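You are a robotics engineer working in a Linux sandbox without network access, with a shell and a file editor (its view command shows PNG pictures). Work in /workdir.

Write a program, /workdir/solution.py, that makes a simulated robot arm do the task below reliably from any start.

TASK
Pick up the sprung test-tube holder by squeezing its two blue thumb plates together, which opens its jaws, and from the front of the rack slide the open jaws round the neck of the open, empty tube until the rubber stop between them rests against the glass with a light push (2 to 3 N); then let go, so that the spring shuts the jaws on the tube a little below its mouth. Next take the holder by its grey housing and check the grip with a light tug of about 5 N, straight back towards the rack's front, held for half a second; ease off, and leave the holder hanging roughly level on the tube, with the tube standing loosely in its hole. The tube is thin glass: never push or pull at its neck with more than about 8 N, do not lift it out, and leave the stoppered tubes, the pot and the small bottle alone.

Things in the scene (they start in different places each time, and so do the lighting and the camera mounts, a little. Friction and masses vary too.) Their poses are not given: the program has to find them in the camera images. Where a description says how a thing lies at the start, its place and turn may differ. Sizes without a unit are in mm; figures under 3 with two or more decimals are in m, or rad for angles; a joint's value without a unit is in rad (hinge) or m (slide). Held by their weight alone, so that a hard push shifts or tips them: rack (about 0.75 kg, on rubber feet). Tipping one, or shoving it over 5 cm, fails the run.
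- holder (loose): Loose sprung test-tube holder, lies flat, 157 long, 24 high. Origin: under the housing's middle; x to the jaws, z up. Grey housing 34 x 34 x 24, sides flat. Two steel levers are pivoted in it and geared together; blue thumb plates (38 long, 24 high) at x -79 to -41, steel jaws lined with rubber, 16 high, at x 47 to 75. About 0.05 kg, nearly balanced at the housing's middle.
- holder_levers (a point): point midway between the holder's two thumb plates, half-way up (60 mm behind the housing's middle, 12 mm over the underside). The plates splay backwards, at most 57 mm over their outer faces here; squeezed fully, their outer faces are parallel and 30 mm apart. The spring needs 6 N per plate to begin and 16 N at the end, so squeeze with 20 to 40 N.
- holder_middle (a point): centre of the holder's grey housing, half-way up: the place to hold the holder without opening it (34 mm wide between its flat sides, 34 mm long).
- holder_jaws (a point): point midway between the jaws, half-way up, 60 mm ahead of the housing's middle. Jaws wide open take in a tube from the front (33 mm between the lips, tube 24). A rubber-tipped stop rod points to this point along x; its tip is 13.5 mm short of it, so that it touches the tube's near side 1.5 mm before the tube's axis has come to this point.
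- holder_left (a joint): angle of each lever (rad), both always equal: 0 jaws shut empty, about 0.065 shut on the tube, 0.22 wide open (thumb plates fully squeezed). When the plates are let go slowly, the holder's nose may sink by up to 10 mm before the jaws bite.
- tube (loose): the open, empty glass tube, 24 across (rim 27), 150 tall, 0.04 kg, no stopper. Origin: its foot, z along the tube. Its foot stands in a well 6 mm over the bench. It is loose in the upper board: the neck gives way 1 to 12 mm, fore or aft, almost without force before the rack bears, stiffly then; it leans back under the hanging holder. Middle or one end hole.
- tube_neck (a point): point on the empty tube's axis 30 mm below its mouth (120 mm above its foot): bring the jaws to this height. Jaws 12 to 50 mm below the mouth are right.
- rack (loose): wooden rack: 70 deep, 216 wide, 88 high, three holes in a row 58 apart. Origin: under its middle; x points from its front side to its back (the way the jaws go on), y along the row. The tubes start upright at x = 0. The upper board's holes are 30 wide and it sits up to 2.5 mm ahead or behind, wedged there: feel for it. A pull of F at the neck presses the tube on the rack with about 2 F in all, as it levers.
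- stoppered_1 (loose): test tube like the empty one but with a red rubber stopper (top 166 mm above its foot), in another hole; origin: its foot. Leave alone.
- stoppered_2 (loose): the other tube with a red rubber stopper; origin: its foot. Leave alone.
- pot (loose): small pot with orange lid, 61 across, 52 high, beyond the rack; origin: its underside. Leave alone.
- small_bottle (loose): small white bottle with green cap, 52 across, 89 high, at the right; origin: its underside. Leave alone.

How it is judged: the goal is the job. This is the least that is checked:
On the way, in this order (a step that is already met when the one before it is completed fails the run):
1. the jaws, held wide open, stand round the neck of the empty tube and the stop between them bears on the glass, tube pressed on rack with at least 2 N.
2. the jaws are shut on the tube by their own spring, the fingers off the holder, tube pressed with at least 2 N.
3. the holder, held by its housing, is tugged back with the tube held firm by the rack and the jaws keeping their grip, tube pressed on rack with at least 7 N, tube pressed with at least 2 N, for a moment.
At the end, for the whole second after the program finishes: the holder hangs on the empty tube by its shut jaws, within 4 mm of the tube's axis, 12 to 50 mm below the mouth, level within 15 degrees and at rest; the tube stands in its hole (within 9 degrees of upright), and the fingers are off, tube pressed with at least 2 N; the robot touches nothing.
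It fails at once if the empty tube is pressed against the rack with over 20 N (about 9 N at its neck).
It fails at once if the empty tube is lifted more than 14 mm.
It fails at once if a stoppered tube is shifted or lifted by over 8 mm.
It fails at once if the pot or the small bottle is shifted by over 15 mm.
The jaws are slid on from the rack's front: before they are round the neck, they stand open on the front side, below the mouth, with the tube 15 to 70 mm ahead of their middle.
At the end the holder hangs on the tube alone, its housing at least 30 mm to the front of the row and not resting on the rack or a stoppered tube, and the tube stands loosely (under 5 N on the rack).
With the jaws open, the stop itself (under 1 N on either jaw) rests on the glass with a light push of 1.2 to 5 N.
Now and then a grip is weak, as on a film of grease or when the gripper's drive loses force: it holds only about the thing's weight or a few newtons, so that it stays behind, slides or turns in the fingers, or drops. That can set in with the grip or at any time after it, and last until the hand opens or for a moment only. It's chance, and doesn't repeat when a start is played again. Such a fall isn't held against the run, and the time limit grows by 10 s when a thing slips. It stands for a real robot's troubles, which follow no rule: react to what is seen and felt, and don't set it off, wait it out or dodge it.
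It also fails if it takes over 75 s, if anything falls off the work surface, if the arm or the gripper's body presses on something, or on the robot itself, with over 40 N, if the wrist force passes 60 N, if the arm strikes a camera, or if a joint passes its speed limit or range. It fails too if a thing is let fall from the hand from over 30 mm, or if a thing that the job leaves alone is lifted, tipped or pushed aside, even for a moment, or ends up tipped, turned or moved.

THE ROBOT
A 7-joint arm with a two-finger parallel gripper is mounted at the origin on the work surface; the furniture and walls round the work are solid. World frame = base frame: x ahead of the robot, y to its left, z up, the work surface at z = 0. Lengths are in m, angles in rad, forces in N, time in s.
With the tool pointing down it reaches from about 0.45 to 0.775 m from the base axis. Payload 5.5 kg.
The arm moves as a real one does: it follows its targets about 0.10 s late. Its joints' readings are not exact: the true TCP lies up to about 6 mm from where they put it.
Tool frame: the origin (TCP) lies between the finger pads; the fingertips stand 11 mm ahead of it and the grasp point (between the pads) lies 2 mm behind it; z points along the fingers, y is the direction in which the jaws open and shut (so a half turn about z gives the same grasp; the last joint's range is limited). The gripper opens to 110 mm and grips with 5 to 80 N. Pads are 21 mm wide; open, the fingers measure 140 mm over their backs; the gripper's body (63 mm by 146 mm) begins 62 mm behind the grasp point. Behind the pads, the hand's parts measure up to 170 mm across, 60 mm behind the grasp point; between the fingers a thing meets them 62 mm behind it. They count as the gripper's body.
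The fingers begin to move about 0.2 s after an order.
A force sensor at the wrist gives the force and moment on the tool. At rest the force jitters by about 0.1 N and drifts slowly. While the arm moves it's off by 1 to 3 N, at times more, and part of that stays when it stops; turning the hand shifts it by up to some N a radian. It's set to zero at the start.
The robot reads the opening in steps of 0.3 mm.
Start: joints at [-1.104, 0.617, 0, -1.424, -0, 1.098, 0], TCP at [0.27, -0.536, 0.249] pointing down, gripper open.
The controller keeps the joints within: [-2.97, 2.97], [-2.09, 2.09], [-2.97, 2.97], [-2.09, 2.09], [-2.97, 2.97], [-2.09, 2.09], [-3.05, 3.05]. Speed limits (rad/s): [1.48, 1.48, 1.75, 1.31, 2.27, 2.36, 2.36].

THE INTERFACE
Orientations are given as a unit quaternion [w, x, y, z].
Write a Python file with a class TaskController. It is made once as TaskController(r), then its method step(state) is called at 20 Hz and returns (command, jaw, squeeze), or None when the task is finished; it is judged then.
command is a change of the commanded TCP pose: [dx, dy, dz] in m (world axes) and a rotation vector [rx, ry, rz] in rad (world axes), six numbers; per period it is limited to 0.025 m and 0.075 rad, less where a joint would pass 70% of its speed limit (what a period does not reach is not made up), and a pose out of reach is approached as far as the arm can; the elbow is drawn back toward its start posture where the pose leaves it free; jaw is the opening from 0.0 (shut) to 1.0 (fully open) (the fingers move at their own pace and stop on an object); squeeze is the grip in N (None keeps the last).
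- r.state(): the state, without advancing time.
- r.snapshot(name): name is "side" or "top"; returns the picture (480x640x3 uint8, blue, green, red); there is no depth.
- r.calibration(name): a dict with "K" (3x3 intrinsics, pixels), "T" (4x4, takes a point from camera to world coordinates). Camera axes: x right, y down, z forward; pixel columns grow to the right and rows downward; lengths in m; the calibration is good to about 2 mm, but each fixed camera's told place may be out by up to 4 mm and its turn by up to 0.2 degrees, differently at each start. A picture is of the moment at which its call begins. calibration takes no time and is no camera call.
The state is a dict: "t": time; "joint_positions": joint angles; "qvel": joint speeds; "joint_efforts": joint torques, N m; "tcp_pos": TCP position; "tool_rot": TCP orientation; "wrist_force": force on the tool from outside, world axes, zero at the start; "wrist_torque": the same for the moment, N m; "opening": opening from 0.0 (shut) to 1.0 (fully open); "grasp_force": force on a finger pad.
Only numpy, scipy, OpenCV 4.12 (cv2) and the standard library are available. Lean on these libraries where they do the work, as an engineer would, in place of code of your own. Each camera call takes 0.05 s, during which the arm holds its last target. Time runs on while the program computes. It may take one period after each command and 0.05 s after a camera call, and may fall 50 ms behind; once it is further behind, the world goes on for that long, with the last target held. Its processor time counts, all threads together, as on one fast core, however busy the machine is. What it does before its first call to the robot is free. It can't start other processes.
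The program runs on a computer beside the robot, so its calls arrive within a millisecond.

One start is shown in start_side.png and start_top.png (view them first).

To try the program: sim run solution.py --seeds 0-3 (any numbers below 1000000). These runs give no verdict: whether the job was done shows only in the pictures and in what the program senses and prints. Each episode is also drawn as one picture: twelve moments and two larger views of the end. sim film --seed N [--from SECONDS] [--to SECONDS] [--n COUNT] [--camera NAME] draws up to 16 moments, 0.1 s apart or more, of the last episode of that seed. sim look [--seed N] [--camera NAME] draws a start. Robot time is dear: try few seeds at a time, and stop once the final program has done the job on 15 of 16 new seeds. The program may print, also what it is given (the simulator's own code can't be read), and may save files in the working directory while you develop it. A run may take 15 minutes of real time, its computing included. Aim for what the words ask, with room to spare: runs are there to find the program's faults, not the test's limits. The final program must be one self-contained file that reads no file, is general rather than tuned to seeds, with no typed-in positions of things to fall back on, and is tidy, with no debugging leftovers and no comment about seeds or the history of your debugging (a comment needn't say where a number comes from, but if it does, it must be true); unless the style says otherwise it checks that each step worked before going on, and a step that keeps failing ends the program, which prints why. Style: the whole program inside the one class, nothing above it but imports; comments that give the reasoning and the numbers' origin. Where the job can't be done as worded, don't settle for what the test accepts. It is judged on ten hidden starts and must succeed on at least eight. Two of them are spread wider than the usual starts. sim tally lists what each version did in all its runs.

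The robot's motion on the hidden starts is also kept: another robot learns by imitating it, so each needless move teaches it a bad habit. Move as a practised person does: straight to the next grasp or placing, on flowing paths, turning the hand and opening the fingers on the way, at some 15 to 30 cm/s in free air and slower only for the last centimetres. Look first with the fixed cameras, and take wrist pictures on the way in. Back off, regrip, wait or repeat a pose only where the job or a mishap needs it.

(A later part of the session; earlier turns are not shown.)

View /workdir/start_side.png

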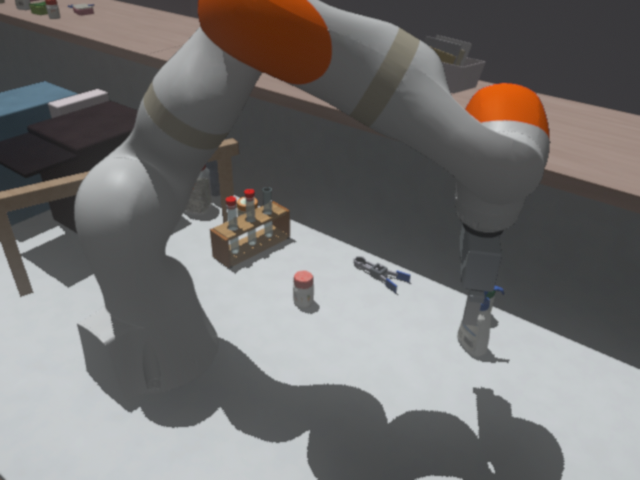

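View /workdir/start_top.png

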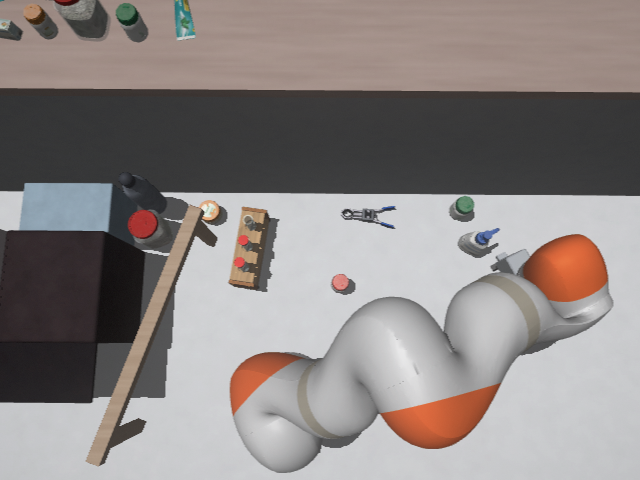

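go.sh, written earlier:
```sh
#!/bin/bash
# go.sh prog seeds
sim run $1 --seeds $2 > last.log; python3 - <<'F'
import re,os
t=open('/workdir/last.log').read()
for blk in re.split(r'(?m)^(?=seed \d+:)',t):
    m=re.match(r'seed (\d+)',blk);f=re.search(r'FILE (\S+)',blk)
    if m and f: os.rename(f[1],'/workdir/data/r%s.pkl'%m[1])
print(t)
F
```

```bash
cd /workdir; cp solution.py v2.py; cat > solution.py <<'E'
import itertools

import cv2
import numpy as np
from scipy.interpolate import BSpline
from scipy.optimize import least_squares
from scipy.spatial.transform import Rotation


class TaskController:
    """Clips the sprung holder on the empty tube and checks its grip.

    The job is a chain of steps (pick, carry, inspect, slide_on, let_go, tug). Each is a generator
    that yields one command per period, checks its own result and returns the step to do next.

    A hand pose is [x, y, z, heading, pitch, roll]: the TCP, the way the jaws point, and the hand's
    tilt from straight down (positive pitch tips the jaws down). The holder's own coordinates start
    at the housing's centre, x to the jaws, z up.
    """

    class Mishap(Exception):
        """A step went wrong in a way that another attempt may mend."""

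    class GiveUp(Exception):
        """The job cannot go on."""

    DT = 0.05
    UP = np.array([0.0, 0.0, 1.0])

    # From the task's description.
    STROKE = 0.110                   # the gripper's full opening
    PLATES_X, JAWS_X = -0.060, 0.060
    HALF_HEIGHT = 0.012              # of the holder
    WIDE_OPEN, ON_TUBE = 0.22, 0.065  # lever angles
    SQUEEZED, HOUSING = 0.030, 0.034  # widths between the pads
    NECK_Z, STOPPER_Z = 0.126, 0.172  # 120 and 166 mm above a foot that stands 6 mm up
    HOLE_SPACING = 0.058
    PLAY = 0.013                     # the neck gives way 1 mm one way if it gives 12 mm the other
    PUSH, TUG = 2.3, 5.0             # the push keeps to the low end, as the rack rocks at about 2.5 N

    # The arm's links (0.36, 0.42, 0.40 and 0.273 m to the TCP) reproduce its start pose. With the
    # elbow 0.02 rad short of its limit, the wrist is then 0.418 m from the shoulder.
    SHOULDER = np.array([0.0, 0.0, 0.36])
    TOOL_LENGTH = 0.273
    MIN_REACH = 0.418
    SENSOR_ARM = 0.19                # force sensor to TCP: moment over force, measured in pushes

    STANDOFF = 0.045                 # tube ahead of the jaws' middle; the lips are then 18 mm clear
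    DROOP = 0.08                     # a hanging holder's tail-down angle, as seen in pictures

    def __init__(self, r):
        self.r = r
        self.state = None
        self.jaw, self.squeeze = 1.0, 35.0
        self.parts = self.holder_parts()
        self.script = self.job()

    def step(self, state):
        self.state = state
        try:
            return next(self.script), self.jaw, self.squeeze
        except StopIteration:
            return None
        except self.GiveUp as why:
            print(f"{state['t']:.1f} s: giving up: {why}")
            return None

    # ------------------------------------------------------------------ the job

    def job(self):
        self.sync()
        x_axis = self.sent_rot.apply([1, 0, 0])
        self.flip = 0.0  # tool's turn less the heading: a half turn gives the same grasp
        self.pose = np.r_[self.sent_pos, np.arctan2(x_axis[1], x_axis[0]), 0.0, 0.0]
        self.home = self.pose.copy()
        step, failed = self.pick, []
        while step:
            try:
                step = yield from step()
            except self.Mishap as what:
                failed.append(step.__name__)
                print(f"{self.state['t']:.1f} s: {step.__name__}: {what}")
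                if failed.count(step.__name__) > 3:
                    raise self.GiveUp(f"{step.__name__} keeps failing") from what
                step = self.recover

    def pick(self):
        """Look at the scene, which the arm leaves in view, and squeeze the thumb plates."""
        self.at_rack = self.pushed = self.bad_grip = False
        self.survey()
        holder = self.find_holder(self.backdrop["top"])
        if holder is None:
            # It may lie under the arm's image: swing the arm further aside for a second look.
            aside = Rotation.from_euler("Z", -0.35).apply(self.pose[:3])
            yield from self.follow(self.spline([self.pose, np.r_[aside, self.pose[3] - 0.35, 0, 0]]))
            yield from self.settle()
            holder = self.find_holder(self.look("top"))
        if holder is None:
            raise self.GiveUp("the holder is not seen lying flat on the bench")
        self.grasp = self.choose_grasp(*holder)
        self.grip_pitch, self.grip_height = self.grasp[4], self.grasp[2] - self.HALF_HEIGHT
        self.jaw = 0.086 / self.STROKE  # 12 mm of room beside each splayed plate
        yield from self.follow(self.plan_descent(self.grasp))
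        yield from self.grip(self.SQUEEZED, 35.0)
        return self.carry

    def carry(self):
        yield from self.follow(self.plan_carry(self.viewpoint()), self.check_plates)
        return self.inspect

    def inspect(self):
        """Measure where the jaws are, in the same cameras that saw the tube.

        Arm and cameras together can be 10 mm out, and friction locks the holder up to 4 degrees
        askew between the pads, while the lips clear the tube by only 4.5 mm a side.
        """
        yield from self.settle()
        self.check_plates()
        if not self.see_held(self.look("top"), self.look("side")):
            self.bad_grip = True
            raise self.Mishap("the holder has turned in the fingers")
        return self.slide_on

    def slide_on(self):
        """Level the holder, slide it on until the rack bears, and push lightly."""
        ahead = self.direction(self.standoff[3])
        left = np.cross(self.UP, ahead)
        seat = self.standoff.copy()
        seat[3] -= self.held_yaw
        seat[4] = self.grip_pitch - self.held_pitch
        # The measured error is partly the arm's and partly the grip's, which turns with the hand.
        levelling = self.attitude(seat) * self.attitude(self.pose).inv()
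        error = (self.error + levelling.apply(self.error)) / 2
        seat[:3] = self.neck - self.attitude(seat).apply(self.held_jaws) - error

        def at(gap):
            return seat - np.r_[gap * ahead, 0, 0, 0]

        # The contact is stiff (3 to 4 N/mm) and the arm late, so the speed falls where a lip could
        # meet the glass, and again where the stop will.
        gaps, speeds = [0.0, 0.008, 0.028, self.STANDOFF], [0.008, 0.014, 0.015, 0.035]
        gap = self.STANDOFF
        self.at_rack, self.pushed, self.lean = True, False, self.PLAY / 2
        yield from self.follow(self.spline([self.pose, at(gap + 0.016), at(gap + 0.008), at(gap)]),
                               self.check_plates, end_speed=speeds[-1])
        forces, moments = [], []
        while True:
            self.check_plates()
            forces.append(self.state["wrist_force"])
            moments.append(self.state["wrist_torque"])
            # The moment shows a push with a tenth of the force reading's noise. Its zero follows
            # the last 0.7 s; the threshold is higher while the arm still slows down.
            felt = (moments[-1] - np.median(moments[-14:], 0)) @ left / self.SENSOR_ARM
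            if felt > (0.4 if gap < 0.031 else 1.5):
                break
            if gap < -self.PLAY - 0.007:
                raise self.Mishap("the stop met no tube")
            gap -= np.interp(gap, gaps, speeds) * self.DT
            yield self.go(at(gap))
        # Take back the distance by which the target had run ahead of the arm.
        yield self.shift(ahead * ((self.state["tcp_pos"] - self.pose[:3]) @ ahead))
        if gap > 0.007:
            raise self.Mishap("the holder met something before the tube was between the jaws")

        zero, touch, pushes = np.mean(forces[-16:-3], 0), self.pose[:3].copy(), []
        for _ in range(40):
            self.check_plates()
            pushes.append((zero - self.state["wrist_force"]) @ ahead)
            if len(pushes) >= 6 and abs(np.mean(pushes[-6:]) - self.PUSH) < 0.2:
                break
            # Past 2 mm it is the rack or the grip that gives way: go no further.
            room = 0.002 - (self.pose[:3] - touch) @ ahead
            yield self.shift(ahead * min(0.0001 * (self.PUSH - pushes[-1]), room))
        self.lean = (self.pose - seat)[:3] @ ahead
        if not 1.6 < np.mean(pushes[-6:]) < 4.0:
            self.bad_grip = True
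            raise self.Mishap("the push did not build up")
        self.pushed = True
        return self.let_go

    def let_go(self):
        """Open in one go, so that the jaws bite before the nose sinks, and see what hangs there."""
        yield from self.release(0.075)
        yield from self.wait(0.2)  # the tube tips forward under the holder's weight
        self.hanging = self.see_hanging(self.look("side"))
        if self.hanging is None:
            print(f"{self.state['t']:.1f} s: the holder is not on the tube")
            return self.stand_clear
        return self.tug if self.pushed and self.hangs_well(*self.hanging) else self.retake

    def tug(self):
        """Take the housing, tug, ease off and leave.

        The rack rocks on its front feet at under 3 N at the neck and may slide at 4 N. To reach
        5 N with the rack at rest, the hand bears down on the tube and levels the drooping holder,
        as a hand with a firm hold does. That needs a hard grip on the housing.
        """
        middle, attitude = self.hanging
        # 3 mm forward keeps the pads off the levers behind the housing, which would open the
        # jaws; 4 mm up keeps the gripper's body over the stoppers.
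        grasp = self.pose_at(middle + attitude.apply([0.003, 0, 0.004]), attitude)
        yield from self.follow(self.spline([self.pose, grasp]), top_speed=0.15)
        self.jaw, self.squeeze = 0.0, 70.0
        yield from self.wait(0.2)  # the arm comes to rest before the fingers begin to move
        zero = self.state["wrist_force"], self.state["wrist_torque"]
        yield from self.grip(self.HOUSING, 70.0)

        pulls = []
        for i in range(70):
            command, pull = self.pull(self.TUG * min(1.0, (i + 1) / 14), zero, grasp)
            pulls.append(pull)
            if not self.holding(self.HOUSING) or self.held_for(pulls) > self.TUG - 0.5:
                break
            yield command
        # If the rack gives way all the same, 3.5 N (7 N on the rack) still proves the grip.
        reached = self.held_for(pulls)
        for i in range(30):
            command, pull = self.pull(reached * max(0.0, 1 - (i + 1) / 8), zero, grasp)
            yield command
            if i >= 8 and pull < 0.6:
                break
        if reached < 3.5:
            yield from self.follow(self.spline([self.pose, grasp]), top_speed=0.03)
            raise self.Mishap(f"the tug reached only {reached:.1f} N")

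        yield from self.release(0.065)
        up = self.pose + np.r_[0.04 * self.UP, 0, 0, 0]
        yield from self.follow(self.spline([self.pose, up, up + np.r_[0.03 * self.UP - 0.02 * self.inward, 0, 0, 0]]))
        yield from self.settle()
        self.hanging = self.see_hanging(self.look("side"))
        if self.hanging is None or not self.hangs_well(*self.hanging):
            self.pushed = False
            raise self.Mishap("the holder does not hang as it should after the tug")
        print(f"{self.state['t']:.1f} s: done; tugged with {reached:.1f} N")
        return None

    def pull(self, target, zero, grasp):
        """One period of force control on the housing. Returns the command and the present pull."""
        axes = np.array([self.inward, self.row, self.UP])
        force = axes @ (self.state["wrist_force"] - zero[0])
        moment = self.row @ (self.state["wrist_torque"] - zero[1])
        couple = moment + self.SENSOR_ARM * force[0] + self.JAWS_X * force[2]
        # Bearing down comes first, so that the tube's foot does not skid. The couple stays under
        # the pull times the 38 mm from the neck to the upper board, which would lift the foot off
        # the back of its well. Gains suit the measured 4, 3 and 10 N/mm and 2.6 N m/rad.
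        wanted = np.array([target, 0.0, min(1.6 * target, 4.0)])
        move = np.clip((force - wanted) * [0.00009, 0.00005, 0.00004], -0.0004, 0.0004)
        tilt = np.clip(0.06 * (couple + 0.033 * max(force[0], 0.0)), -0.005, 0.005)
        tilt = np.clip(tilt, grasp[4] - self.pose[4], grasp[4] + 0.12 - self.pose[4])
        # Travel is limited, lest a slipping grip or a yielding rack be followed.
        gone = axes @ (self.pose - grasp)[:3] - (self.pose[4] - grasp[4]) * self.JAWS_X * self.UP
        move = np.clip(gone + move, [-0.008, -0.004, -0.007], [0.004, 0.004, 0.003]) - gone
        move[2] += tilt * self.JAWS_X  # tilt about the jaws
        return self.go(self.pose + np.r_[move @ axes, 0, tilt, 0]), force[0]

    @staticmethod
    def held_for(pulls):
        """The pull that has been kept up through the last half second and a little more."""
        return float(np.convolve(pulls[-13:], np.ones(3) / 3, "valid").min()) if len(pulls) >= 13 else 0.0

    def hangs_well(self, middle, attitude):
        """Whether the jaws are 15 to 45 mm below the mouth, the housing at the front."""
        jaws = middle + attitude.apply([self.JAWS_X, 0, 0])
        return abs(jaws[2] - self.NECK_Z) < 0.015 and attitude.apply([1, 0, 0]) @ self.inward > 0.8

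    # ------------------------------------------------------------------ after a mishap

    def recover(self):
        """Choose the way back into the job by what is left between the fingers."""
        yield from self.wait(0.3)
        on_plates = self.jaw == 0.0 and self.squeeze < 50
        if on_plates and self.holding(self.SQUEEZED):
            if self.at_rack:
                return self.withdraw
            return self.set_down
        if self.at_rack:
            return self.let_go  # the jaws are shut, on the tube if all is well
        if on_plates and self.width() > 0.015:
            return self.set_down
        return self.stand_clear

    def withdraw(self):
        """Back the open jaws off the tube, for a new look or a new grip."""
        ahead = self.direction(self.pose[3])
        gap = (self.neck - self.error - self.pose[:3]) @ ahead - (self.JAWS_X - self.PLATES_X)
        clear = self.pose - np.r_[max(self.STANDOFF - gap, 0.01) * ahead, 0, 0, 0]
        yield from self.follow(self.spline([self.pose, clear]), self.check_plates, top_speed=0.1)
        self.at_rack = False
        if self.bad_grip:
            return self.set_down
        yield from self.follow(self.spline([self.pose, self.viewpoint()]), self.check_plates)
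        return self.inspect

    def retake(self):
        """Take a badly seated holder off the tube by its plates."""
        middle, attitude = self.hanging
        self.grip_pitch, self.grip_height = self.DROOP, 0.006
        self.pushed = self.bad_grip = False
        grasp = self.pose_at(middle + attitude.apply([self.PLATES_X + 0.002, 0, self.grip_height]), attitude)
        over = np.r_[grasp[:2], max(grasp[2], self.pose[2]), grasp[3:]]
        yield from self.follow(self.spline([self.pose, over, grasp]), top_speed=0.15)
        yield from self.grip(self.SQUEEZED, 35.0)
        return self.withdraw

    def set_down(self):
        """Lay the holder back where it lay, a place known to be free."""
        def near_grasp(forward, up):
            return self.grasp + np.r_[forward * self.direction(self.grasp[3]) + up * self.UP, 0, 0, 0]

        # Coming down backwards drags a dangling nose out flat instead of jamming it on the bench.
        landing = [near_grasp(0.01, 0.06), near_grasp(0.0, 0.03), near_grasp(0.0, 0.001)]
        if np.linalg.norm((self.pose - self.grasp)[:2]) > 0.03:
            landing = [np.r_[self.pose[:2], 0.17, self.pose[3:]], near_grasp(0.07, 0.16), near_grasp(0.05, 0.13)] + landing
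        if self.pose[2] > self.grasp[2] + 0.01:
            try:
                yield from self.follow(self.spline([self.pose] + landing), top_speed=0.22)
            except self.Mishap:
                if self.pose[2] > self.grasp[2] + 0.03:
                    raise
        return self.stand_clear

    def stand_clear(self):
        """Open the hand and take the arm out of the top camera's view, to find the holder again."""
        yield from self.release(0.086)
        home = self.home - [0, 0, 0, self.flip, 0, 0]
        up = np.r_[self.pose[:2], home[2], self.pose[3:]]
        yield from self.follow(self.spline([self.pose, (self.pose + up) / 2, up, home]))
        yield from self.settle()
        return self.pick

    # ------------------------------------------------------------------ the fingers

    def width(self):
        return self.state["opening"] * self.STROKE

    def holding(self, width):
        return abs(self.width() - width) < 0.003 and self.state["grasp_force"] > 0.6 * self.squeeze

    def check_plates(self):
        if not self.holding(self.SQUEEZED):
            raise self.Mishap(f"the grip on the plates is lost (fingers {1000 * self.width():.0f} mm apart)")

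    def grip(self, width, squeeze):
        self.jaw, self.squeeze = 0.0, squeeze
        for _ in range(20):
            yield self.hold()
            if self.holding(width):
                yield self.hold()
                return
        raise self.Mishap(f"no firm grip (fingers {1000 * self.width():.0f} mm apart)")

    def release(self, width):
        self.jaw = width / self.STROKE
        for _ in range(30):
            if self.width() > width - 0.012:
                return
            yield self.hold()
        raise self.Mishap("the fingers do not open")

    # ------------------------------------------------------------------ motion

    @staticmethod
    def direction(heading):
        return np.array([np.cos(heading), np.sin(heading), 0.0])

    @staticmethod
    def attitude(pose):
        """The hand's turn, with x the way the jaws point and z from the TCP to the wrist."""
        return Rotation.from_euler("ZXY", np.asarray(pose)[..., [3, 5, 4]])

    def wrist(self, pose):
        return pose[..., :3] + self.attitude(pose).apply(self.TOOL_LENGTH * self.UP)

    def reach(self, pose):
        return np.linalg.norm(self.wrist(pose) - self.SHOULDER, axis=-1)

    def sync(self):
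        self.sent_pos = self.state["tcp_pos"].copy()
        self.sent_rot = Rotation.from_quat(self.state["tool_rot"], scalar_first=True)

    def go(self, pose):
        """The command that moves the arm's target to this pose."""
        rot = self.attitude(pose) * Rotation.from_euler("ZX", [self.flip, np.pi])
        command = np.r_[pose[:3] - self.sent_pos, (rot * self.sent_rot.inv()).as_rotvec()]
        self.pose, self.sent_pos, self.sent_rot = pose.copy(), pose[:3].copy(), rot
        return command

    def shift(self, offset):
        return self.go(self.pose + np.r_[offset, 0, 0, 0])

    def hold(self):
        return self.go(self.pose)

    def wait(self, seconds):
        for _ in range(round(seconds / self.DT)):
            yield self.hold()

    def settle(self):
        """Let the arm arrive. If it stops short, a command was clipped: send the rest."""
        before = np.inf
        for _ in range(20):
            yield self.hold()
            turn = Rotation.from_quat(self.state["tool_rot"], scalar_first=True) * self.sent_rot.inv()
            off = np.linalg.norm(self.state["tcp_pos"] - self.sent_pos) + 0.12 * turn.magnitude()
            if off < 0.0006:
                return
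            if abs(before - off) < 0.00005:
                self.sync()
                off = np.inf
            before = off

    def spline(self, poses, count=120):
        """A smooth path from the first pose to the last that cuts the corners at the others."""
        degree = min(3, len(poses) - 1)
        knots = np.r_[np.zeros(degree), np.linspace(0, 1, len(poses) - degree + 1), np.ones(degree)]
        return self.reachable(BSpline(knots, np.array(poses), degree)(np.linspace(0, 1, count)))

    def reachable(self, path):
        """The path, moved outwards where it would fold the elbow to its limit."""
        outward = self.wrist(path) * [1, 1, 0]
        outward /= np.linalg.norm(outward, axis=1, keepdims=True)
        path[:, :3] += outward * np.maximum(self.MIN_REACH - 0.002 - self.reach(path), 0)[:, None]
        return path

    def follow(self, path, check=None, top_speed=0.3, end_speed=0.0):
        """Run along a path, slowing for bends and for its end."""
        # A radian counts as 0.25 m, which keeps turns to 1.2 rad/s, inside the joints' limits.
        steps = np.diff(path, axis=0) * [1, 1, 1, 0.25, 0.25, 0.25]
        ds = np.linalg.norm(steps, axis=1) + 1e-9
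        bend = np.linalg.norm(np.diff(steps / ds[:, None], axis=0), axis=1) / ds[1:]
        speed = np.r_[0, np.minimum(top_speed, np.sqrt(1.2 / (bend + 1e-6))), end_speed]
        for i in range(len(ds)):
            speed[i + 1] = min(speed[i + 1], np.sqrt(speed[i] ** 2 + 2 * 0.8 * ds[i]))
        for i in reversed(range(len(ds))):
            speed[i] = min(speed[i], np.sqrt(speed[i + 1] ** 2 + 2 * 0.5 * ds[i]))
        times = np.r_[0, np.cumsum(2 * ds / (speed[:-1] + speed[1:]))]
        usual = self.state["wrist_force"]
        for t in np.linspace(0, times[-1], int(times[-1] / self.DT) + 2)[1:]:
            if check:
                check()
            # Motion alone shifts the force reading by up to about 7 N.
            if np.linalg.norm(self.state["wrist_force"] - usual) > 15:
                yield self.shift(np.clip(self.state["tcp_pos"] - self.pose[:3], -0.014, 0.014))
                raise self.Mishap("the hand met something")
            yield self.go(np.array([np.interp(t, times, column) for column in path.T]))

    # ------------------------------------------------------------------ planning

    def clearance(self, path, loaded=False):
        """The least distance of the hand, and of the holder in it, from the things on the bench."""
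        path = np.atleast_2d(path)
        # Balls (x, y, z, radius) outline the gripper's body, the fingers, the wrist and the holder.
        rim = [(x, y) for x in (-0.032, 0.032) for y in np.linspace(-0.075, 0.075, 9)]
        rim += [(x, y) for x in (-0.011, 0.011) for y in (-0.075, 0.075)]
        balls = [(x, y, z, 0.0) for x, y in rim for z in (0.062, 0.10, 0.135)]
        finger = 0.023 if loaded else 0.051
        balls += [(0, y, z, 0.012) for y in (-finger, finger) for z in (0.0, 0.02, 0.04)]
        balls += [(0, 0, 0.17, 0.045), (0, 0, 0.22, 0.06), (0, 0, self.TOOL_LENGTH, 0.08)]
        if loaded:
            holder = [(x, y, -self.grip_height) for x in np.linspace(0, 0.125, 7) for y in (-0.012, 0.012)]
            balls += [(*point, 0.013) for point in Rotation.from_euler("Y", -self.grip_pitch).apply(holder)]
        balls = np.array(balls)
        points = path[:, None, :3] + balls[:, :3] @ self.attitude(path).as_matrix().transpose(0, 2, 1)
        least = np.inf
        for centre, half_sides, radius, height in self.obstacles:
            local = (points - centre) @ np.c_[self.inward, self.row]
            beside = np.linalg.norm(np.maximum(np.abs(local) - half_sides, 0), axis=-1) - radius
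            above = points[..., 2] - height
            distance = np.where((beside > 0) & (above > 0), np.hypot(beside, above), np.maximum(beside, above))
            least = min(least, (distance - balls[:, 3]).min())
        return least

    def clearest(self, routes, loaded=False):
        """The first route with 25 mm of room (or as much as its ends have), else the roomiest."""
        tried = []
        for route in routes:
            path = self.spline(route, 40)
            tried.append((self.clearance(path, loaded), route))
            if tried[-1][0] >= min(0.025, self.clearance(path[[0, -1]], loaded) - 0.002):
                return self.spline(route)
        return self.spline(max(tried, key=lambda pair: pair[0])[1])

    def choose_grasp(self, middle, heading):
        """The grasp on the plates: upright, unless a neighbour or the arm's reach asks for a tilt."""
        # The swinging levers move the holder 3 mm forward in the pads as they are squeezed.
        spot = middle + (self.PLATES_X + 0.003) * self.direction(heading)
        options = []
        for pitch, roll in itertools.product(np.radians([0, 8, -8, 16, -16, 24, -24]), np.radians([0, 4, -4, 8, -8])):
            # The fingertips' lowest corner stays 7 mm up, more than the arm's error.
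            height = 0.007 + 0.011 * np.cos(pitch) + 0.0105 * abs(np.sin(pitch)) + 0.04 * abs(np.sin(roll))
            pose = np.r_[spot[:2], height, heading, pitch, roll]
            # Pitch is free to choose, whereas roll twists the holder against the bench.
            cost = (abs(pitch) + 6 * abs(roll) + 50 * max(0.02 - self.clearance(pose), 0)
                    + 200 * max(self.MIN_REACH - self.reach(pose), 0))
            options.append((cost, pose))
            if cost == 0:
                break
        grasp = min(options, key=lambda option: option[0])[1]
        self.standoff = self.choose_approach(grasp)

        # Of the half and whole turns that keep the last joint in range, take the least turning.
        def last_joint(pose, turn):
            wrist = self.wrist(pose)
            return np.arctan2(wrist[1], wrist[0]) + np.pi - turn

        now, turns = self.pose[3] + self.flip, []
        for halves, wholes in itertools.product(range(-3, 4), range(-2, 3)):
            at_grasp, at_rack = grasp[3] + halves * np.pi, self.standoff[3] + (halves + 2 * wholes) * np.pi
            if max(abs(last_joint(grasp, at_grasp)), abs(last_joint(self.standoff, at_rack))) < 2.75:
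                turns.append((abs(at_grasp - now) + 1.5 * abs(at_rack - at_grasp), halves, wholes))
        _, halves, wholes = min(turns)
        self.flip = halves * np.pi
        self.pose[3] = now - self.flip
        self.standoff[3] += 2 * np.pi * wholes
        return grasp

    def choose_approach(self, grasp):
        """The pose in front of the tube: square to the rack, or as little off it as the reach allows."""
        square = np.arctan2(self.inward[1], self.inward[0])
        outward = -np.sign(self.neck @ self.row)
        # Distances behind the tube, and pitches, from the standoff to the grasp on the housing.
        stations = ((0.12 + self.STANDOFF, grasp[4]), (0.135, grasp[4]), (0.105, grasp[4]), (0.065, 0.0))
        for swing in np.radians(np.arange(0, 26)):
            heading, roll = square + outward * swing, outward * min(swing / 3, np.radians(4))
            poses = np.array([np.r_[self.neck - back * self.direction(heading), heading, pitch, roll]
                              for back, pitch in stations])
            # The margin is for the correction that the look at the held holder brings.
            if self.reach(poses).min() > self.MIN_REACH + 0.004:
                break
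        return poses[0]

    def viewpoint(self):
        """Where the carry ends: nose up, which draws the wrist out of the top camera's line to the jaws."""
        pose = self.standoff - np.r_[0.02 * self.direction(self.standoff[3]) + 0.02 * self.UP, 0, 0, 0]
        pose[4] = -np.radians(28)
        return self.reachable(pose[None])[0]

    def pose_at(self, point, attitude):
        """The hand pose at a point seen on the hanging holder, rolled only if the reach demands it."""
        ahead = attitude.apply([1, 0, 0])
        heading = self.standoff[3] + (np.arctan2(ahead[1], ahead[0]) - self.standoff[3] + np.pi) % (2 * np.pi) - np.pi
        for roll in np.radians(np.arange(0, 7)) * -np.sign(self.neck @ self.row):
            pose = np.r_[point - self.error, heading, 0.0, roll]
            if self.reach(pose) > self.MIN_REACH:
                break
        return pose

    def plan_descent(self, grasp):
        def routes():
            for height in (0.12, 0.17, 0.22, 0.28):
                over = np.r_[grasp[:2], height, grasp[3:]]
                between = (self.pose + over) / 2
                between[2] = max(height, self.pose[2] - 0.02)
                yield [self.pose, between, over, (over + grasp) / 2, grasp]
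        return self.clearest(routes())

    def plan_carry(self, goal):
        """Lift, turn and travel in one sweep; routes differ in height, berth and when they turn."""
        start, ahead = self.pose, self.direction(goal[3])
        turn = (goal - start) * [0, 0, 0, 1, 0, 1]

        def routes():
            for height, berth, (early, late), lead in itertools.product(
                    (0.13, 0.22), (0.0, 0.04, 0.08), ((0.15, 0.6), (0.0, 0.3), (0.3, 0.8), (0.0, 0.0)), (0.25, 0.0)):
                lined_up = goal - np.r_[(0.015 + berth / 2) * ahead - 0.01 * self.UP, 0, (goal[4] - start[4]) / 3, 0]
                up = np.r_[start[:2] + lead * (lined_up - start)[:2], height, start[3:]] + early * turn
                between = np.r_[(up + lined_up)[:2] / 2 - berth * ahead[:2], height, start[3:]] + late * turn
                yield [start, start + np.r_[0.06 * self.UP, 0, 0, 0], up, between, lined_up, goal]
        return self.clearest(routes(), loaded=True)

    # ------------------------------------------------------------------ finding things

    def look(self, name):
        """A picture with the light's tint taken out; most of the scene is grey."""
        image = self.r.snapshot(name).astype(np.float32)
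        sample = image[::8, ::8].reshape(-1, 3)
        return image / np.median(sample / (sample.mean(1, keepdims=True) + 1), 0)

    def project(self, name, points):
        camera = self.cameras[name]
        rays = (np.asarray(points) - camera["T"][:3, 3]) @ camera["T"][:3, :3] @ camera["K"].T
        return rays[..., :2] / rays[..., 2:]

    def unproject(self, name, pixel, z):
        camera = self.cameras[name]
        eye = camera["T"][:3, 3]
        ray = camera["T"][:3, :3] @ np.linalg.solve(camera["K"], [pixel[0], pixel[1], 1.0])
        return eye + ray * (z - eye[2]) / ray[2]

    def sample(self, name, values, points):
        u, v = np.round(self.project(name, points)).astype(int).reshape(-1, 2).T
        return values[v.clip(0, values.shape[0] - 1), u.clip(0, values.shape[1] - 1)]

    @staticmethod
    def purity(image, channel):
        """How far one colour stands out over the other two, in light and in shadow alike."""
        others = np.maximum(image[..., channel - 1], image[..., channel - 2])
        return (image[..., channel] - others) / (image[..., channel] + 20)

    def blobs(self, name, mask, least, most, z):
        """The places, at height z, of the patches that have least to most pixels."""
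        _, _, stats, centres = cv2.connectedComponentsWithStats(mask.astype(np.uint8))
        return [self.unproject(name, centre, z) for centre, area in zip(centres[1:], stats[1:, cv2.CC_STAT_AREA])
                if least <= area <= most]

    def survey(self):
        self.cameras = {name: {key: np.array(self.r.calibration(name)[key]) for key in "KT"} for name in ("top", "side")}
        self.backdrop = {name: self.look(name) for name in self.cameras}
        self.find_rack(self.backdrop["top"], self.find_stoppers(self.backdrop["top"], self.backdrop["side"]))
        self.find_neighbours(self.backdrop["top"])

    def find_stoppers(self, top, side):
        """The two red stoppers. They also bring the two cameras into one frame."""
        red_top, red_side = self.purity(top, 2), self.purity(side, 2)
        red_near = cv2.dilate(red_side, np.ones((9, 9)))
        for level in (0.45, 0.36, 0.55):
            pairs = [(self.sample("side", red_near, [a, b]).min(), a, b)
                     for a, b in itertools.combinations(self.blobs("top", red_top > level, 45, 140, self.STOPPER_Z), 2)
                     if min(abs(np.linalg.norm(a - b) - n * self.HOLE_SPACING) for n in (1, 2)) < 0.005]
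            if pairs and max(pair[0] for pair in pairs) > 0.3:
                break
        else:
            raise self.GiveUp("the two red stoppers are not seen")
        from_top = np.array([self.fit_stopper("top", top, p) for p in max(pairs, key=lambda pair: pair[0])[1:]])
        reds, from_side = self.blobs("side", red_side > level, 25, 200, 0.165), []
        for stopper in from_top:
            near = [p for p in reds if np.linalg.norm((p - stopper)[:2]) < 0.025]
            guess = min(near, key=lambda p: np.linalg.norm(p - stopper), default=stopper)
            from_side.append(self.fit_stopper("side", side, guess))

        # Across its line of sight the side camera is as good as the top one; along it, looking
        # in at 30 degrees, it has twice the error and so a fifth of the weight.
        difference = np.mean(from_side - from_top, 0)
        sight = (from_top[0] - self.cameras["side"]["T"][:3, 3]) * [1, 1, 0]
        along = sight * (difference @ sight) / (sight @ sight)
        correction = 0.5 * (difference - along) + 0.2 * along
        stoppers = from_top + correction
        self.cameras["top"]["T"][:3, 3] += correction
        self.cameras["side"]["K"][:2, 2] += np.mean(self.project("side", from_side) - self.project("side", stoppers), 0)
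        return stoppers

    def find_rack(self, top, stoppers):
        """The rack's axes and the empty tube, which is hard to see but stands in the third hole."""
        a, b = stoppers
        along = (a - b) / np.linalg.norm(a - b)
        self.inward = np.cross(self.UP, along)
        self.inward *= np.sign((a - self.home[:3]) @ self.inward)  # its front faces the waiting hand
        self.row = np.cross(self.UP, self.inward)
        if np.linalg.norm(a - b) > 1.5 * self.HOLE_SPACING:
            tube = centre = (a + b) / 2
        else:
            wood = np.clip((top[..., 2] - top[..., 0]) / (top[..., 2] + 20), 0, 0.3)

            def board_beyond(stopper, way):  # the board ends 108 mm from the middle hole, 50 from an end one
                points = [np.r_[stopper[:2], 0.088] + s * way + t * self.inward
                          for s in (0.08, 0.09, 0.10) for t in np.linspace(-0.02, 0.02, 5)]
                return self.sample("top", wood, points).mean()
            centre, way = max(((a, along), (b, -along)), key=lambda end: board_beyond(*end))
            tube = (a + b) / 2 + 1.5 * self.HOLE_SPACING * way
        self.neck = np.r_[tube[:2], self.NECK_Z]
        # Each obstacle is an upright rounded box: centre, half sides, radius, height.
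        self.obstacles = [(centre, (0.035, 0.108), 0.0, 0.088), (tube, (0, 0), 0.0135, 0.156)]
        self.obstacles += [(stopper, (0, 0), 0.0135, self.STOPPER_Z) for stopper in stoppers]

    def find_neighbours(self, top):
        """The green-capped bottle, and a red-lidded jar and a blue pump bottle sized from pictures."""
        b, g, r = cv2.split(top)
        pink = ((r + b - 2 * g) / (r + 20) > 0.12) & (r > b + 10)
        for mask, least, z, shapes in ((self.purity(top, 1) > 0.08, 100, 0.085, [(0.026, 0.089)]),
                                       (pink, 150, 0.075, [(0.025, 0.079)]),
                                       (self.purity(top, 0) > 0.15, 100, 0.150, [(0.03, 0.17), (0.04, 0.115)])):
            for centre in self.blobs("top", mask, least, 500, z):
                if np.linalg.norm(centre[:2]) < 0.8:
                    self.obstacles += [(centre, (0, 0), radius, height) for radius, height in shapes]

    def find_holder(self, top):
        """Centre and heading of the lying holder: two blue plates, with fine metalwork to one side."""
        blue, grey = self.purity(top, 0), top.mean(2)
        smooth = cv2.blur(grey, (5, 5))
        detail = cv2.blur(np.abs(grey - smooth), (5, 5)) / (smooth + 20)
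        for level in (0.2, 0.12, 0.3):
            found = []
            for a, b in itertools.permutations(self.blobs("top", blue > level, 8, 150, 0.016), 2):
                width = np.linalg.norm(a - b)  # 57 mm over the outer faces, less a plate's thickness
                if abs(width - 0.052) < 0.007 and np.linalg.norm(a[:2]) < 0.78:
                    ahead = np.cross(a - b, self.UP) / width
                    spine = (a + b) / 2 + np.outer(np.linspace(0.045, 0.125, 9), ahead)
                    found.append((self.sample("top", detail, spine).min(), (a + b) / 2, ahead))
            if found and max(f[0] for f in found) > 0.03:
                break
        else:
            return None
        _, plates, ahead = max(found, key=lambda f: f[0])
        middle = np.r_[plates[:2], self.HALF_HEIGHT] + 0.058 * ahead

        def place(x):
            return middle + np.r_[0.001 * x[:2], 0], np.arctan2(ahead[1], ahead[0]) + 0.02 * x[2]

        def model(x):
            where, heading = place(x)
            return self.plate_solids("top", where, Rotation.from_euler("Z", heading), 0.0)
        return place(self.fit("top", top, (1, 0, -1), model, np.zeros(3), plates, 37)[0])

    def see_held(self, top, side):
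        """Fit the held holder's shift, yaw and pitch to both pictures; False if it is not about right."""
        hand, images, size = self.attitude(self.pose), {"top": top, "side": side}, 49

        # The unknowns x are in mm (shift) and in steps of 0.012 rad (yaw, pitch about the pads).
        def turn(x):
            return Rotation.from_euler("ZY", [0.012 * x[2], 0.012 * x[3] - self.grip_pitch])

        def in_hand(x, along):
            return turn(x).apply([along - self.PLATES_X, 0, -self.grip_height])

        def place(x, along):
            return self.pose[:3] + np.r_[0.001 * x[:2], 0] + hand.apply(in_hand(x, along))

        def window(name, x):
            return np.round(self.project(name, place(x, 0.03)))

        def layers(name, x, centre):
            solids = self.holder_solids(name, place(x, 0), hand * turn(x)) + self.hand_solids(np.r_[0.001 * x[:2], 0])
            return self.render(name, solids, centre, size, 4)

        def grey(image, centre, margin=0):
            return cv2.getRectSubPix(image, (size + 2 * margin,) * 2, tuple(centre)).mean(2)

        def fine(image):  # the thin parts remain, broad shadows go
            return image - cv2.GaussianBlur(image, (0, 0), 2.5)

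        def misfit(name, x, centre):
            cover = layers(name, x, centre)
            cover[..., 0] *= grey(self.backdrop[name], centre) / 100
            seen = fine(grey(images[name], centre))
            return self.unexplained(fine(cover), seen / seen.std())

        # For each pitch the top picture gives shift and yaw; the side picture then tells the pitch.
        shades = np.float32([1.0, 0.15, 0.35, 0.85, 0.3, 0.6, 0.45])  # of each layer, the bench being 1
        guesses = []
        for pitch in range(-15, 21, 5):
            matches = []
            for yaw in (-4.5, 0.0, 4.5):
                x = np.array([0.0, 0.0, yaw, pitch])
                centre, point = window("top", x), place(x, 0.03)
                scores = cv2.matchTemplate(fine(np.log(grey(top, centre, 7) + 10)),
                                           fine(np.log(layers("top", x, centre) @ shades + 0.05)), cv2.TM_CCOEFF_NORMED)
                _, score, _, spot = cv2.minMaxLoc(scores)
                x[:2] = 1000 * (self.unproject("top", self.project("top", point) + spot - 7, point[2]) - point)[:2]
                matches.append((score, x))
            score, x = max(matches, key=lambda match: match[0])
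            guesses.append((score - misfit("side", x, window("side", x)).var(), x))
        x = max(guesses, key=lambda guess: guess[0])[1]
        centres = {name: window(name, x) for name in images}
        x = self.minimise(lambda x: np.concatenate([misfit(name, x, centres[name]) for name in images]), x)

        self.error = np.r_[0.001 * x[:2], 0]  # seen less reckoned
        self.held_yaw, self.held_pitch = 0.012 * x[2:]
        self.held_jaws = in_hand(x, self.JAWS_X)
        self.misfits = [misfit(name, x, centres[name]).var() for name in images]
        return sum(self.misfits) < 1.15 and abs(self.held_pitch) < 0.2

    def see_hanging(self, side):
        """Centre and attitude of the holder on the tube, from its plates; None if they are not there."""
        heading = self.standoff[3]
        # The jaws are on the tube, which has tipped from its far stop to its near one. That leaves
        # two unknowns for the one camera: their height (mm) and the turn about the tube (0.008 rad).
        jaws = self.neck + (self.lean - self.PLAY) * self.direction(heading)

        def place(x):
            attitude = Rotation.from_euler("ZY", [heading + 0.008 * x[1], -self.DROOP])
            return jaws + 0.001 * x[0] * self.UP - attitude.apply([self.JAWS_X, 0, 0]), attitude

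        def plates(x):
            middle, attitude = place(x)
            return middle + attitude.apply([self.PLATES_X, 0, 0])

        centre = self.project("side", plates([-8, 0]))
        v, u = np.nonzero(self.purity(cv2.getRectSubPix(side, (61, 49), tuple(centre)), 0) > 0.2)
        if len(u) < 50:  # a plate covers about 100 pixels
            return None
        blue = centre + [u.mean() - 30, v.mean() - 24]
        guess = least_squares(lambda x: self.project("side", plates(x)) - blue, np.zeros(2)).x
        x, self.misfit = self.fit("side", side, (1, 0, -1), lambda x: self.plate_solids("side", *place(x), self.ON_TUBE)
                             + self.hand_solids(self.error), guess, plates(guess), 41)
        # The jaws can only be between the upper board and the mouth.
        return place(x) if -36 < x[0] < 30 and abs(x[1]) < 90 and self.misfit < 0.75 else None

    def fit_stopper(self, name, image, guess):
        """A stopper's top centre. Its shape (a cone on a plug) was measured in pictures."""
        angles = np.linspace(0, 2 * np.pi, 20, endpoint=False)
        circle = np.c_[np.cos(angles), np.sin(angles), np.zeros(20)]

        def model(x):
            def cone(*rings):
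                return np.array([radius * circle + np.r_[guess[:2] + 0.001 * x, z] for radius, z in rings])
            return [(cone((0.0105, 0.146), (0.0105, 0.157)), 1, 1),
                    (cone((0.0112, 0.157), (0.0128, self.STOPPER_Z)), 2, 3)]
        # This mix of colours is blind to grey, to the wood and to the pot's orange lid.
        x, _ = self.fit(name, image, (1, -2, 1), model, np.zeros(2), np.r_[guess[:2], 0.164], 21)
        return np.r_[guess[:2] + 0.001 * x, self.STOPPER_Z]

    # ------------------------------------------------------------------ fitting shapes to pictures
    # A pixel is nearly 3 mm, so places are refined by drawing a shape and moving it until it
    # explains the picture. A solid is (lower and upper ring, layer of its sides, layer of its top);
    # each layer's shade is free, so the lighting does not matter.

    @staticmethod
    def box(x, y, z):
        return np.array([[(x[0], y[0], h), (x[1], y[0], h), (x[1], y[1], h), (x[0], y[1], h)] for h in z])

    def holder_parts(self):
        """The wide-open holder without its plates, in mm, as measured in averaged top pictures."""
        def bar(p, q, thickness, half_height):
            p, q = np.array(p), np.array(q)
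            across = np.array([p[1] - q[1], q[0] - p[0]]) * thickness / 2 / np.linalg.norm(q - p)
            return np.array([[np.r_[corner, z] for corner in (p - across, q - across, q + across, p + across)]
                             for z in (-half_height, half_height)])

        black, steel, grey = (1, 1), (2, 3), (4, 5)
        parts = [(bar((17, 0), (42, 0), 5, 2.5), steel), (bar((42, 0), (46.5, 0), 7, 3.5), black)]  # the stop
        for s in (1, -1):
            pivot, swing = np.array([0, 9 * s, 0]), Rotation.from_euler("Z", s * self.WIDE_OPEN).as_matrix().T
            for p, q, thickness, half_height, material in (  # arm, jaw and lining, shut
                    ((18, 10), (46, 10), 5, 5, steel), ((46, 6), (60, 14), 3.5, 8, steel),
                    ((60, 14), (77, 4.5), 3.5, 8, steel), ((47, 3), (60, 11), 2.4, 8, black),
                    ((60, 11), (75, 2), 2.4, 8, black)):
                shut = bar((p[0], s * p[1]), (q[0], s * q[1]), thickness, half_height)
                parts.append(((shut - pivot) @ swing + pivot, material))
            parts.append((bar((-41, 12.5 * s), (-17, 12.5 * s), 4.5, 5), steel))
        # Last come the housing and, on its top, a black panel and two pivot pins.
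        parts += [(bar((-17, 0), (17, 0), 34, 12), grey), (self.box((-10, 10), (-11.5, 11.5), (12, 12)), black)]
        return parts + [(self.box((-3, 3), (6 * s, 12 * s), (12, 12)), steel) for s in (1, -1)]

    def holder_solids(self, name, middle, attitude):
        rings = 0.001 * np.array([part for part, _ in self.parts]) @ attitude.as_matrix().T + middle
        depth = np.linalg.norm(rings.mean((1, 2)) - self.cameras[name]["T"][:3, 3], axis=1)
        depth[-3:] = depth[-4]  # the marks are drawn straight after the housing
        return [(rings[i], *self.parts[i][1]) for i in np.argsort(-depth, kind="stable")]

    def plate_solids(self, name, middle, attitude, angle):
        plates = []
        for s in (1, -1):
            pivot = np.array([0, s * 0.009, 0])
            plate = self.box((-0.079, -0.041), (s * 0.0106, s * 0.015), (-0.012, 0.012)) - pivot
            plate = plate @ Rotation.from_euler("Z", s * (angle - self.WIDE_OPEN)).as_matrix().T + pivot
            plates.append(plate @ attitude.as_matrix().T + middle)
        plates.sort(key=lambda plate: -np.linalg.norm(plate.mean((0, 1)) - self.cameras[name]["T"][:3, 3]))
        return [(plates[0], 1, 2), (plates[1], 3, 2)]

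    def hand_solids(self, offset):
        """What can hide the holder: the finger nearer the side camera, and the gripper's body."""
        attitude = self.attitude(self.pose).as_matrix()
        near = np.sign((self.cameras["side"]["T"][:3, 3] - self.pose[:3]) @ attitude[:, 1])
        half = self.width() / 2
        parts = [self.box((-0.0105, 0.0105), (near * half, near * (half + 0.015)), (-0.011, 0.064)),
                 self.box((-0.0315, 0.0315), (-0.073, 0.073), (0.064, 0.135))]
        return [(part @ attitude.T + self.pose[:3] + offset, 6, 6) for part in parts]

    def render(self, name, solids, centre, size, fineness):
        """Each layer's share of each pixel in a window; layer 0 is the background."""
        labels = np.zeros((fineness * size, fineness * size), np.uint8)
        for rings, sides, top in solids:
            outline = (self.project(name, rings) - centre + size / 2) * fineness - 0.5
            outline = np.round(16 * outline).astype(np.int32)
            cv2.fillConvexPoly(labels, cv2.convexHull(outline.reshape(-1, 2)), sides, shift=4)
            cv2.fillConvexPoly(labels, outline[1], top, shift=4)
        layers = [cv2.resize((labels == k).astype(np.float32), (size, size), interpolation=cv2.INTER_AREA)
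                  for k in range(7)]
        blur = {"top": 0.4, "side": 0.85}[name]  # pixels; these fitted the stoppers best
        return cv2.GaussianBlur(cv2.merge(layers), (0, 0), blur)

    @staticmethod
    def unexplained(layers, seen):
        """What is left of a picture when each layer is given its best shade."""
        layers, seen = layers.reshape(seen.size, -1).astype(float), seen.ravel()
        return layers @ np.linalg.solve(layers.T @ layers + 1e-3 * np.eye(layers.shape[1]), layers.T @ seen) - seen

    @staticmethod
    def minimise(residual, start):
        def slopes(x):  # over a step wide enough not to feel the drawing's grain
            return np.stack([residual(x + e) - residual(x - e) for e in 0.5 * np.eye(len(start))], 1)
        return least_squares(residual, start, slopes, method="lm", x_scale=1.0, max_nfev=8, ftol=2e-3).x

    def fit(self, name, image, colour, model, start, point, size):
        """Fit a model to one mix of colours round a point. Returns its unknowns and the misfit."""
        centre = np.round(self.project(name, point))
        seen, behind = (cv2.getRectSubPix(picture, (size, size), tuple(centre)) @ np.float32(colour)
                        for picture in (image, self.backdrop[name]))

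        def residual(x):
            layers = self.render(name, model(x), centre, size, 8)
            if image is not self.backdrop[name]:  # the first picture shows what lies behind
                layers = np.dstack([layers, layers[..., 0] * behind])
            return self.unexplained(layers, seen)
        x = self.minimise(residual, start)
        return x, residual(x).std() / (seen.std() + 1e-6)
E
cat >> dev.py <<'E'
class TaskController(Base):
    def see_held(s,*a):
        ok=super().see_held(*a);print('held',ok,'err',s.error[:2]*1e3,'yaw/pitch',np.degrees([s.held_yaw,s.held_pitch]).round(1),'misfit',np.round(s.misfits,2));return ok
    def see_hanging(s,*a):
        s.misfit=-1;h=super().see_hanging(*a)
        if h is None: print('hang None',s.misfit)
        else: print('hang dz %.1f yaw %.1f misfit %.2f lean %.1f'%((h[0]+h[1].apply([.06,0,0]))[2]*1e3-126,np.degrees(np.arcsin(h[1].apply([1,0,0])@s.row)),s.misfit,s.lean*1e3))
        return h
    def pull(s,target,zero,grasp):
        if target<4.9 and getattr(s,'lt',0)>=4.99 and s.shot:
            im=s.look('side');B=np.array([s.inward,s.row,s.UP])
            print('TUG F',(B@(s.state['wrist_force']-zero[0])).round(1),'travel',(B@(s.pose-grasp)[:3]*1e3).round(1),'tilt %.1f'%np.degrees(s.pose[4]),'stoppers px',np.array([s.project('side',s.fit_stopper('side',im,o[0]))-s.project('side',o[0]) for o in s.obstacles[2:4]]).ravel().round(2))
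        s.lt=target;return super().pull(target,zero,grasp)
    shot=True
E
./go.sh dev.py 6-11
```

```text
seed 6: ran (20.68 s, 0.08 s of it while the program computed)
  peaks (forces smoothed over 0.04 s; joint_speed as a share of its limit): {'wrist_N': 6.0, 'joint_speed': 0.67}
  printed:
    FILE /workdir/data/e_2414.pkl
    held True err [ 6.392 10.448] yaw/pitch [-3.2 -1.2] misfit [0.36 0.24]
    hang dz 2.5 yaw 1.0 misfit 0.27 lean 4.1
    TUG F [3.8 0.  4.3] travel [-6.1 -0.5 -0.8] tilt 0.3 stoppers px [1.61 0.29 1.82 0.45]
    hang dz 4.6 yaw -1.7 misfit 0.49 lean 4.1
    19.3 s: done; tugged with 4.1 N
    FILE /workdir/data/e_2414.pkl
seed 7: ran (16.65 s, 0.15 s of it while the program computed)
  peaks (forces smoothed over 0.04 s; joint_speed as a share of its limit): {'wrist_N': 6.21, 'joint_speed': 0.67}
  printed:
    FILE /workdir/data/e_2417.pkl
    held True err [ 1.149 -2.139] yaw/pitch [1.2 1.9] misfit [0.55 0.12]
    hang dz 4.3 yaw 8.0 misfit 0.53 lean 6.9
    TUG F [ 4.6 -0.1  4.2] travel [-3.  -0.1  3.4] tilt 4.5 stoppers px [ 0.02 -0.17  0.74  0.2 ]
    hang dz 11.3 yaw 7.5 misfit 0.59 lean 6.9
    15.3 s: done; tugged with 4.5 N
    FILE /workdir/data/e_2417.pkl
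seed 8: ran (17.67 s, 0.17 s of it while the program computed)
  peaks (forces smoothed over 0.04 s; joint_speed as a share of its limit): {'wrist_N': 6.04, 'joint_speed': 0.49}
  printed:
    FILE /workdir/data/e_2415.pkl
    held True err [ 4.832 -4.135] yaw/pitch [1.3 1.6] misfit [0.45 0.2 ]
    hang dz 2.5 yaw -2.3 misfit 0.30 lean 6.3
    TUG F [ 5.2 -0.1  3.7] travel [-3.2 -0.6  3.1] tilt 4.0 stoppers px [1.58 0.36 0.93 0.02]
    hang dz 8.8 yaw -4.6 misfit 0.27 lean 6.3
    16.3 s: done; tugged with 4.6 N
    FILE /workdir/data/e_2415.pkl
seed 9: ran (19.56 s, 0.16 s of it while the program computed)
  peaks (forces smoothed over 0.04 s; joint_speed as a share of its limit): {'wrist_N': 6.44, 'joint_speed': 0.5}
  printed:
    FILE /workdir/data/e_2418.pkl
    held True err [ 4.081 -0.829] yaw/pitch [-4.4  1.9] misfit [0.35 0.11]
    hang dz 4.2 yaw -3.5 misfit 0.34 lean 7.3
    TUG F [ 4.8 -0.1  4.3] travel [-4.9  0.1  3.5] tilt 4.5 stoppers px [2.12 0.95 2.09 0.3 ]
    hang dz 12.2 yaw -4.2 misfit 0.43 lean 7.3
    18.2 s: done; tugged with 4.5 N
    FILE /workdir/data/e_2418.pkl
seed 10: ran (19.82 s, 0.17 s of it while the program computed)
  peaks (forces smoothed over 0.04 s; joint_speed as a share of its limit): {'wrist_N': 6.36, 'joint_speed': 0.59}
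  printed:
    FILE /workdir/data/e_2447.pkl
    held True err [5.693 6.977] yaw/pitch [-4.8 -0.2] misfit [0.63 0.24]
    hang dz 8.9 yaw 5.2 misfit 0.49 lean 7.3
    TUG F [ 4.3 -0.4  4.6] travel [-6.6 -0.7 -0.7] tilt 0.3 stoppers px [-0.23 -0.17  1.85  0.65]
    hang dz 10.8 yaw 1.6 misfit 0.49 lean 7.3
    18.5 s: done; tugged with 4.1 N
    FILE /workdir/data/e_2447.pkl
seed 11: ran (20.51 s, 0.06 s of it while the program computed)
  peaks (forces smoothed over 0.04 s; joint_speed as a share of its limit): {'wrist_N': 6.13, 'joint_speed': 0.7}
  printed:
    FILE /workdir/data/e_2455.pkl
    held True err [-2.141  0.061] yaw/pitch [3.6 1.4] misfit [0.34 0.19]
    hang dz 7.5 yaw 3.3 misfit 0.35 lean 6.8
    TUG F [4.2 0.  4.3] travel [-5.6 -0.1  1.4] tilt 1.8 stoppers px [-0.11 -1.3   1.26  0.73]
    hang dz 9.3 yaw 2.4 misfit 0.47 lean 6.8
    19.2 s: done; tugged with 4.1 N
    FILE /workdir/data/e_2455.pkl
seed 6 drawn, picture: /workdir/pics/film_86_6.png
seed 7 drawn, picture: /workdir/pics/film_86_7.png
seed 8 drawn, picture: /workdir/pics/film_86_8.png
seed 9 drawn, picture: /workdir/pics/film_86_9.png
seed 10 drawn, picture: /workdir/pics/film_86_10.png
seed 11 drawn, picture: /workdir/pics/film_86_11.png
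6 run
```

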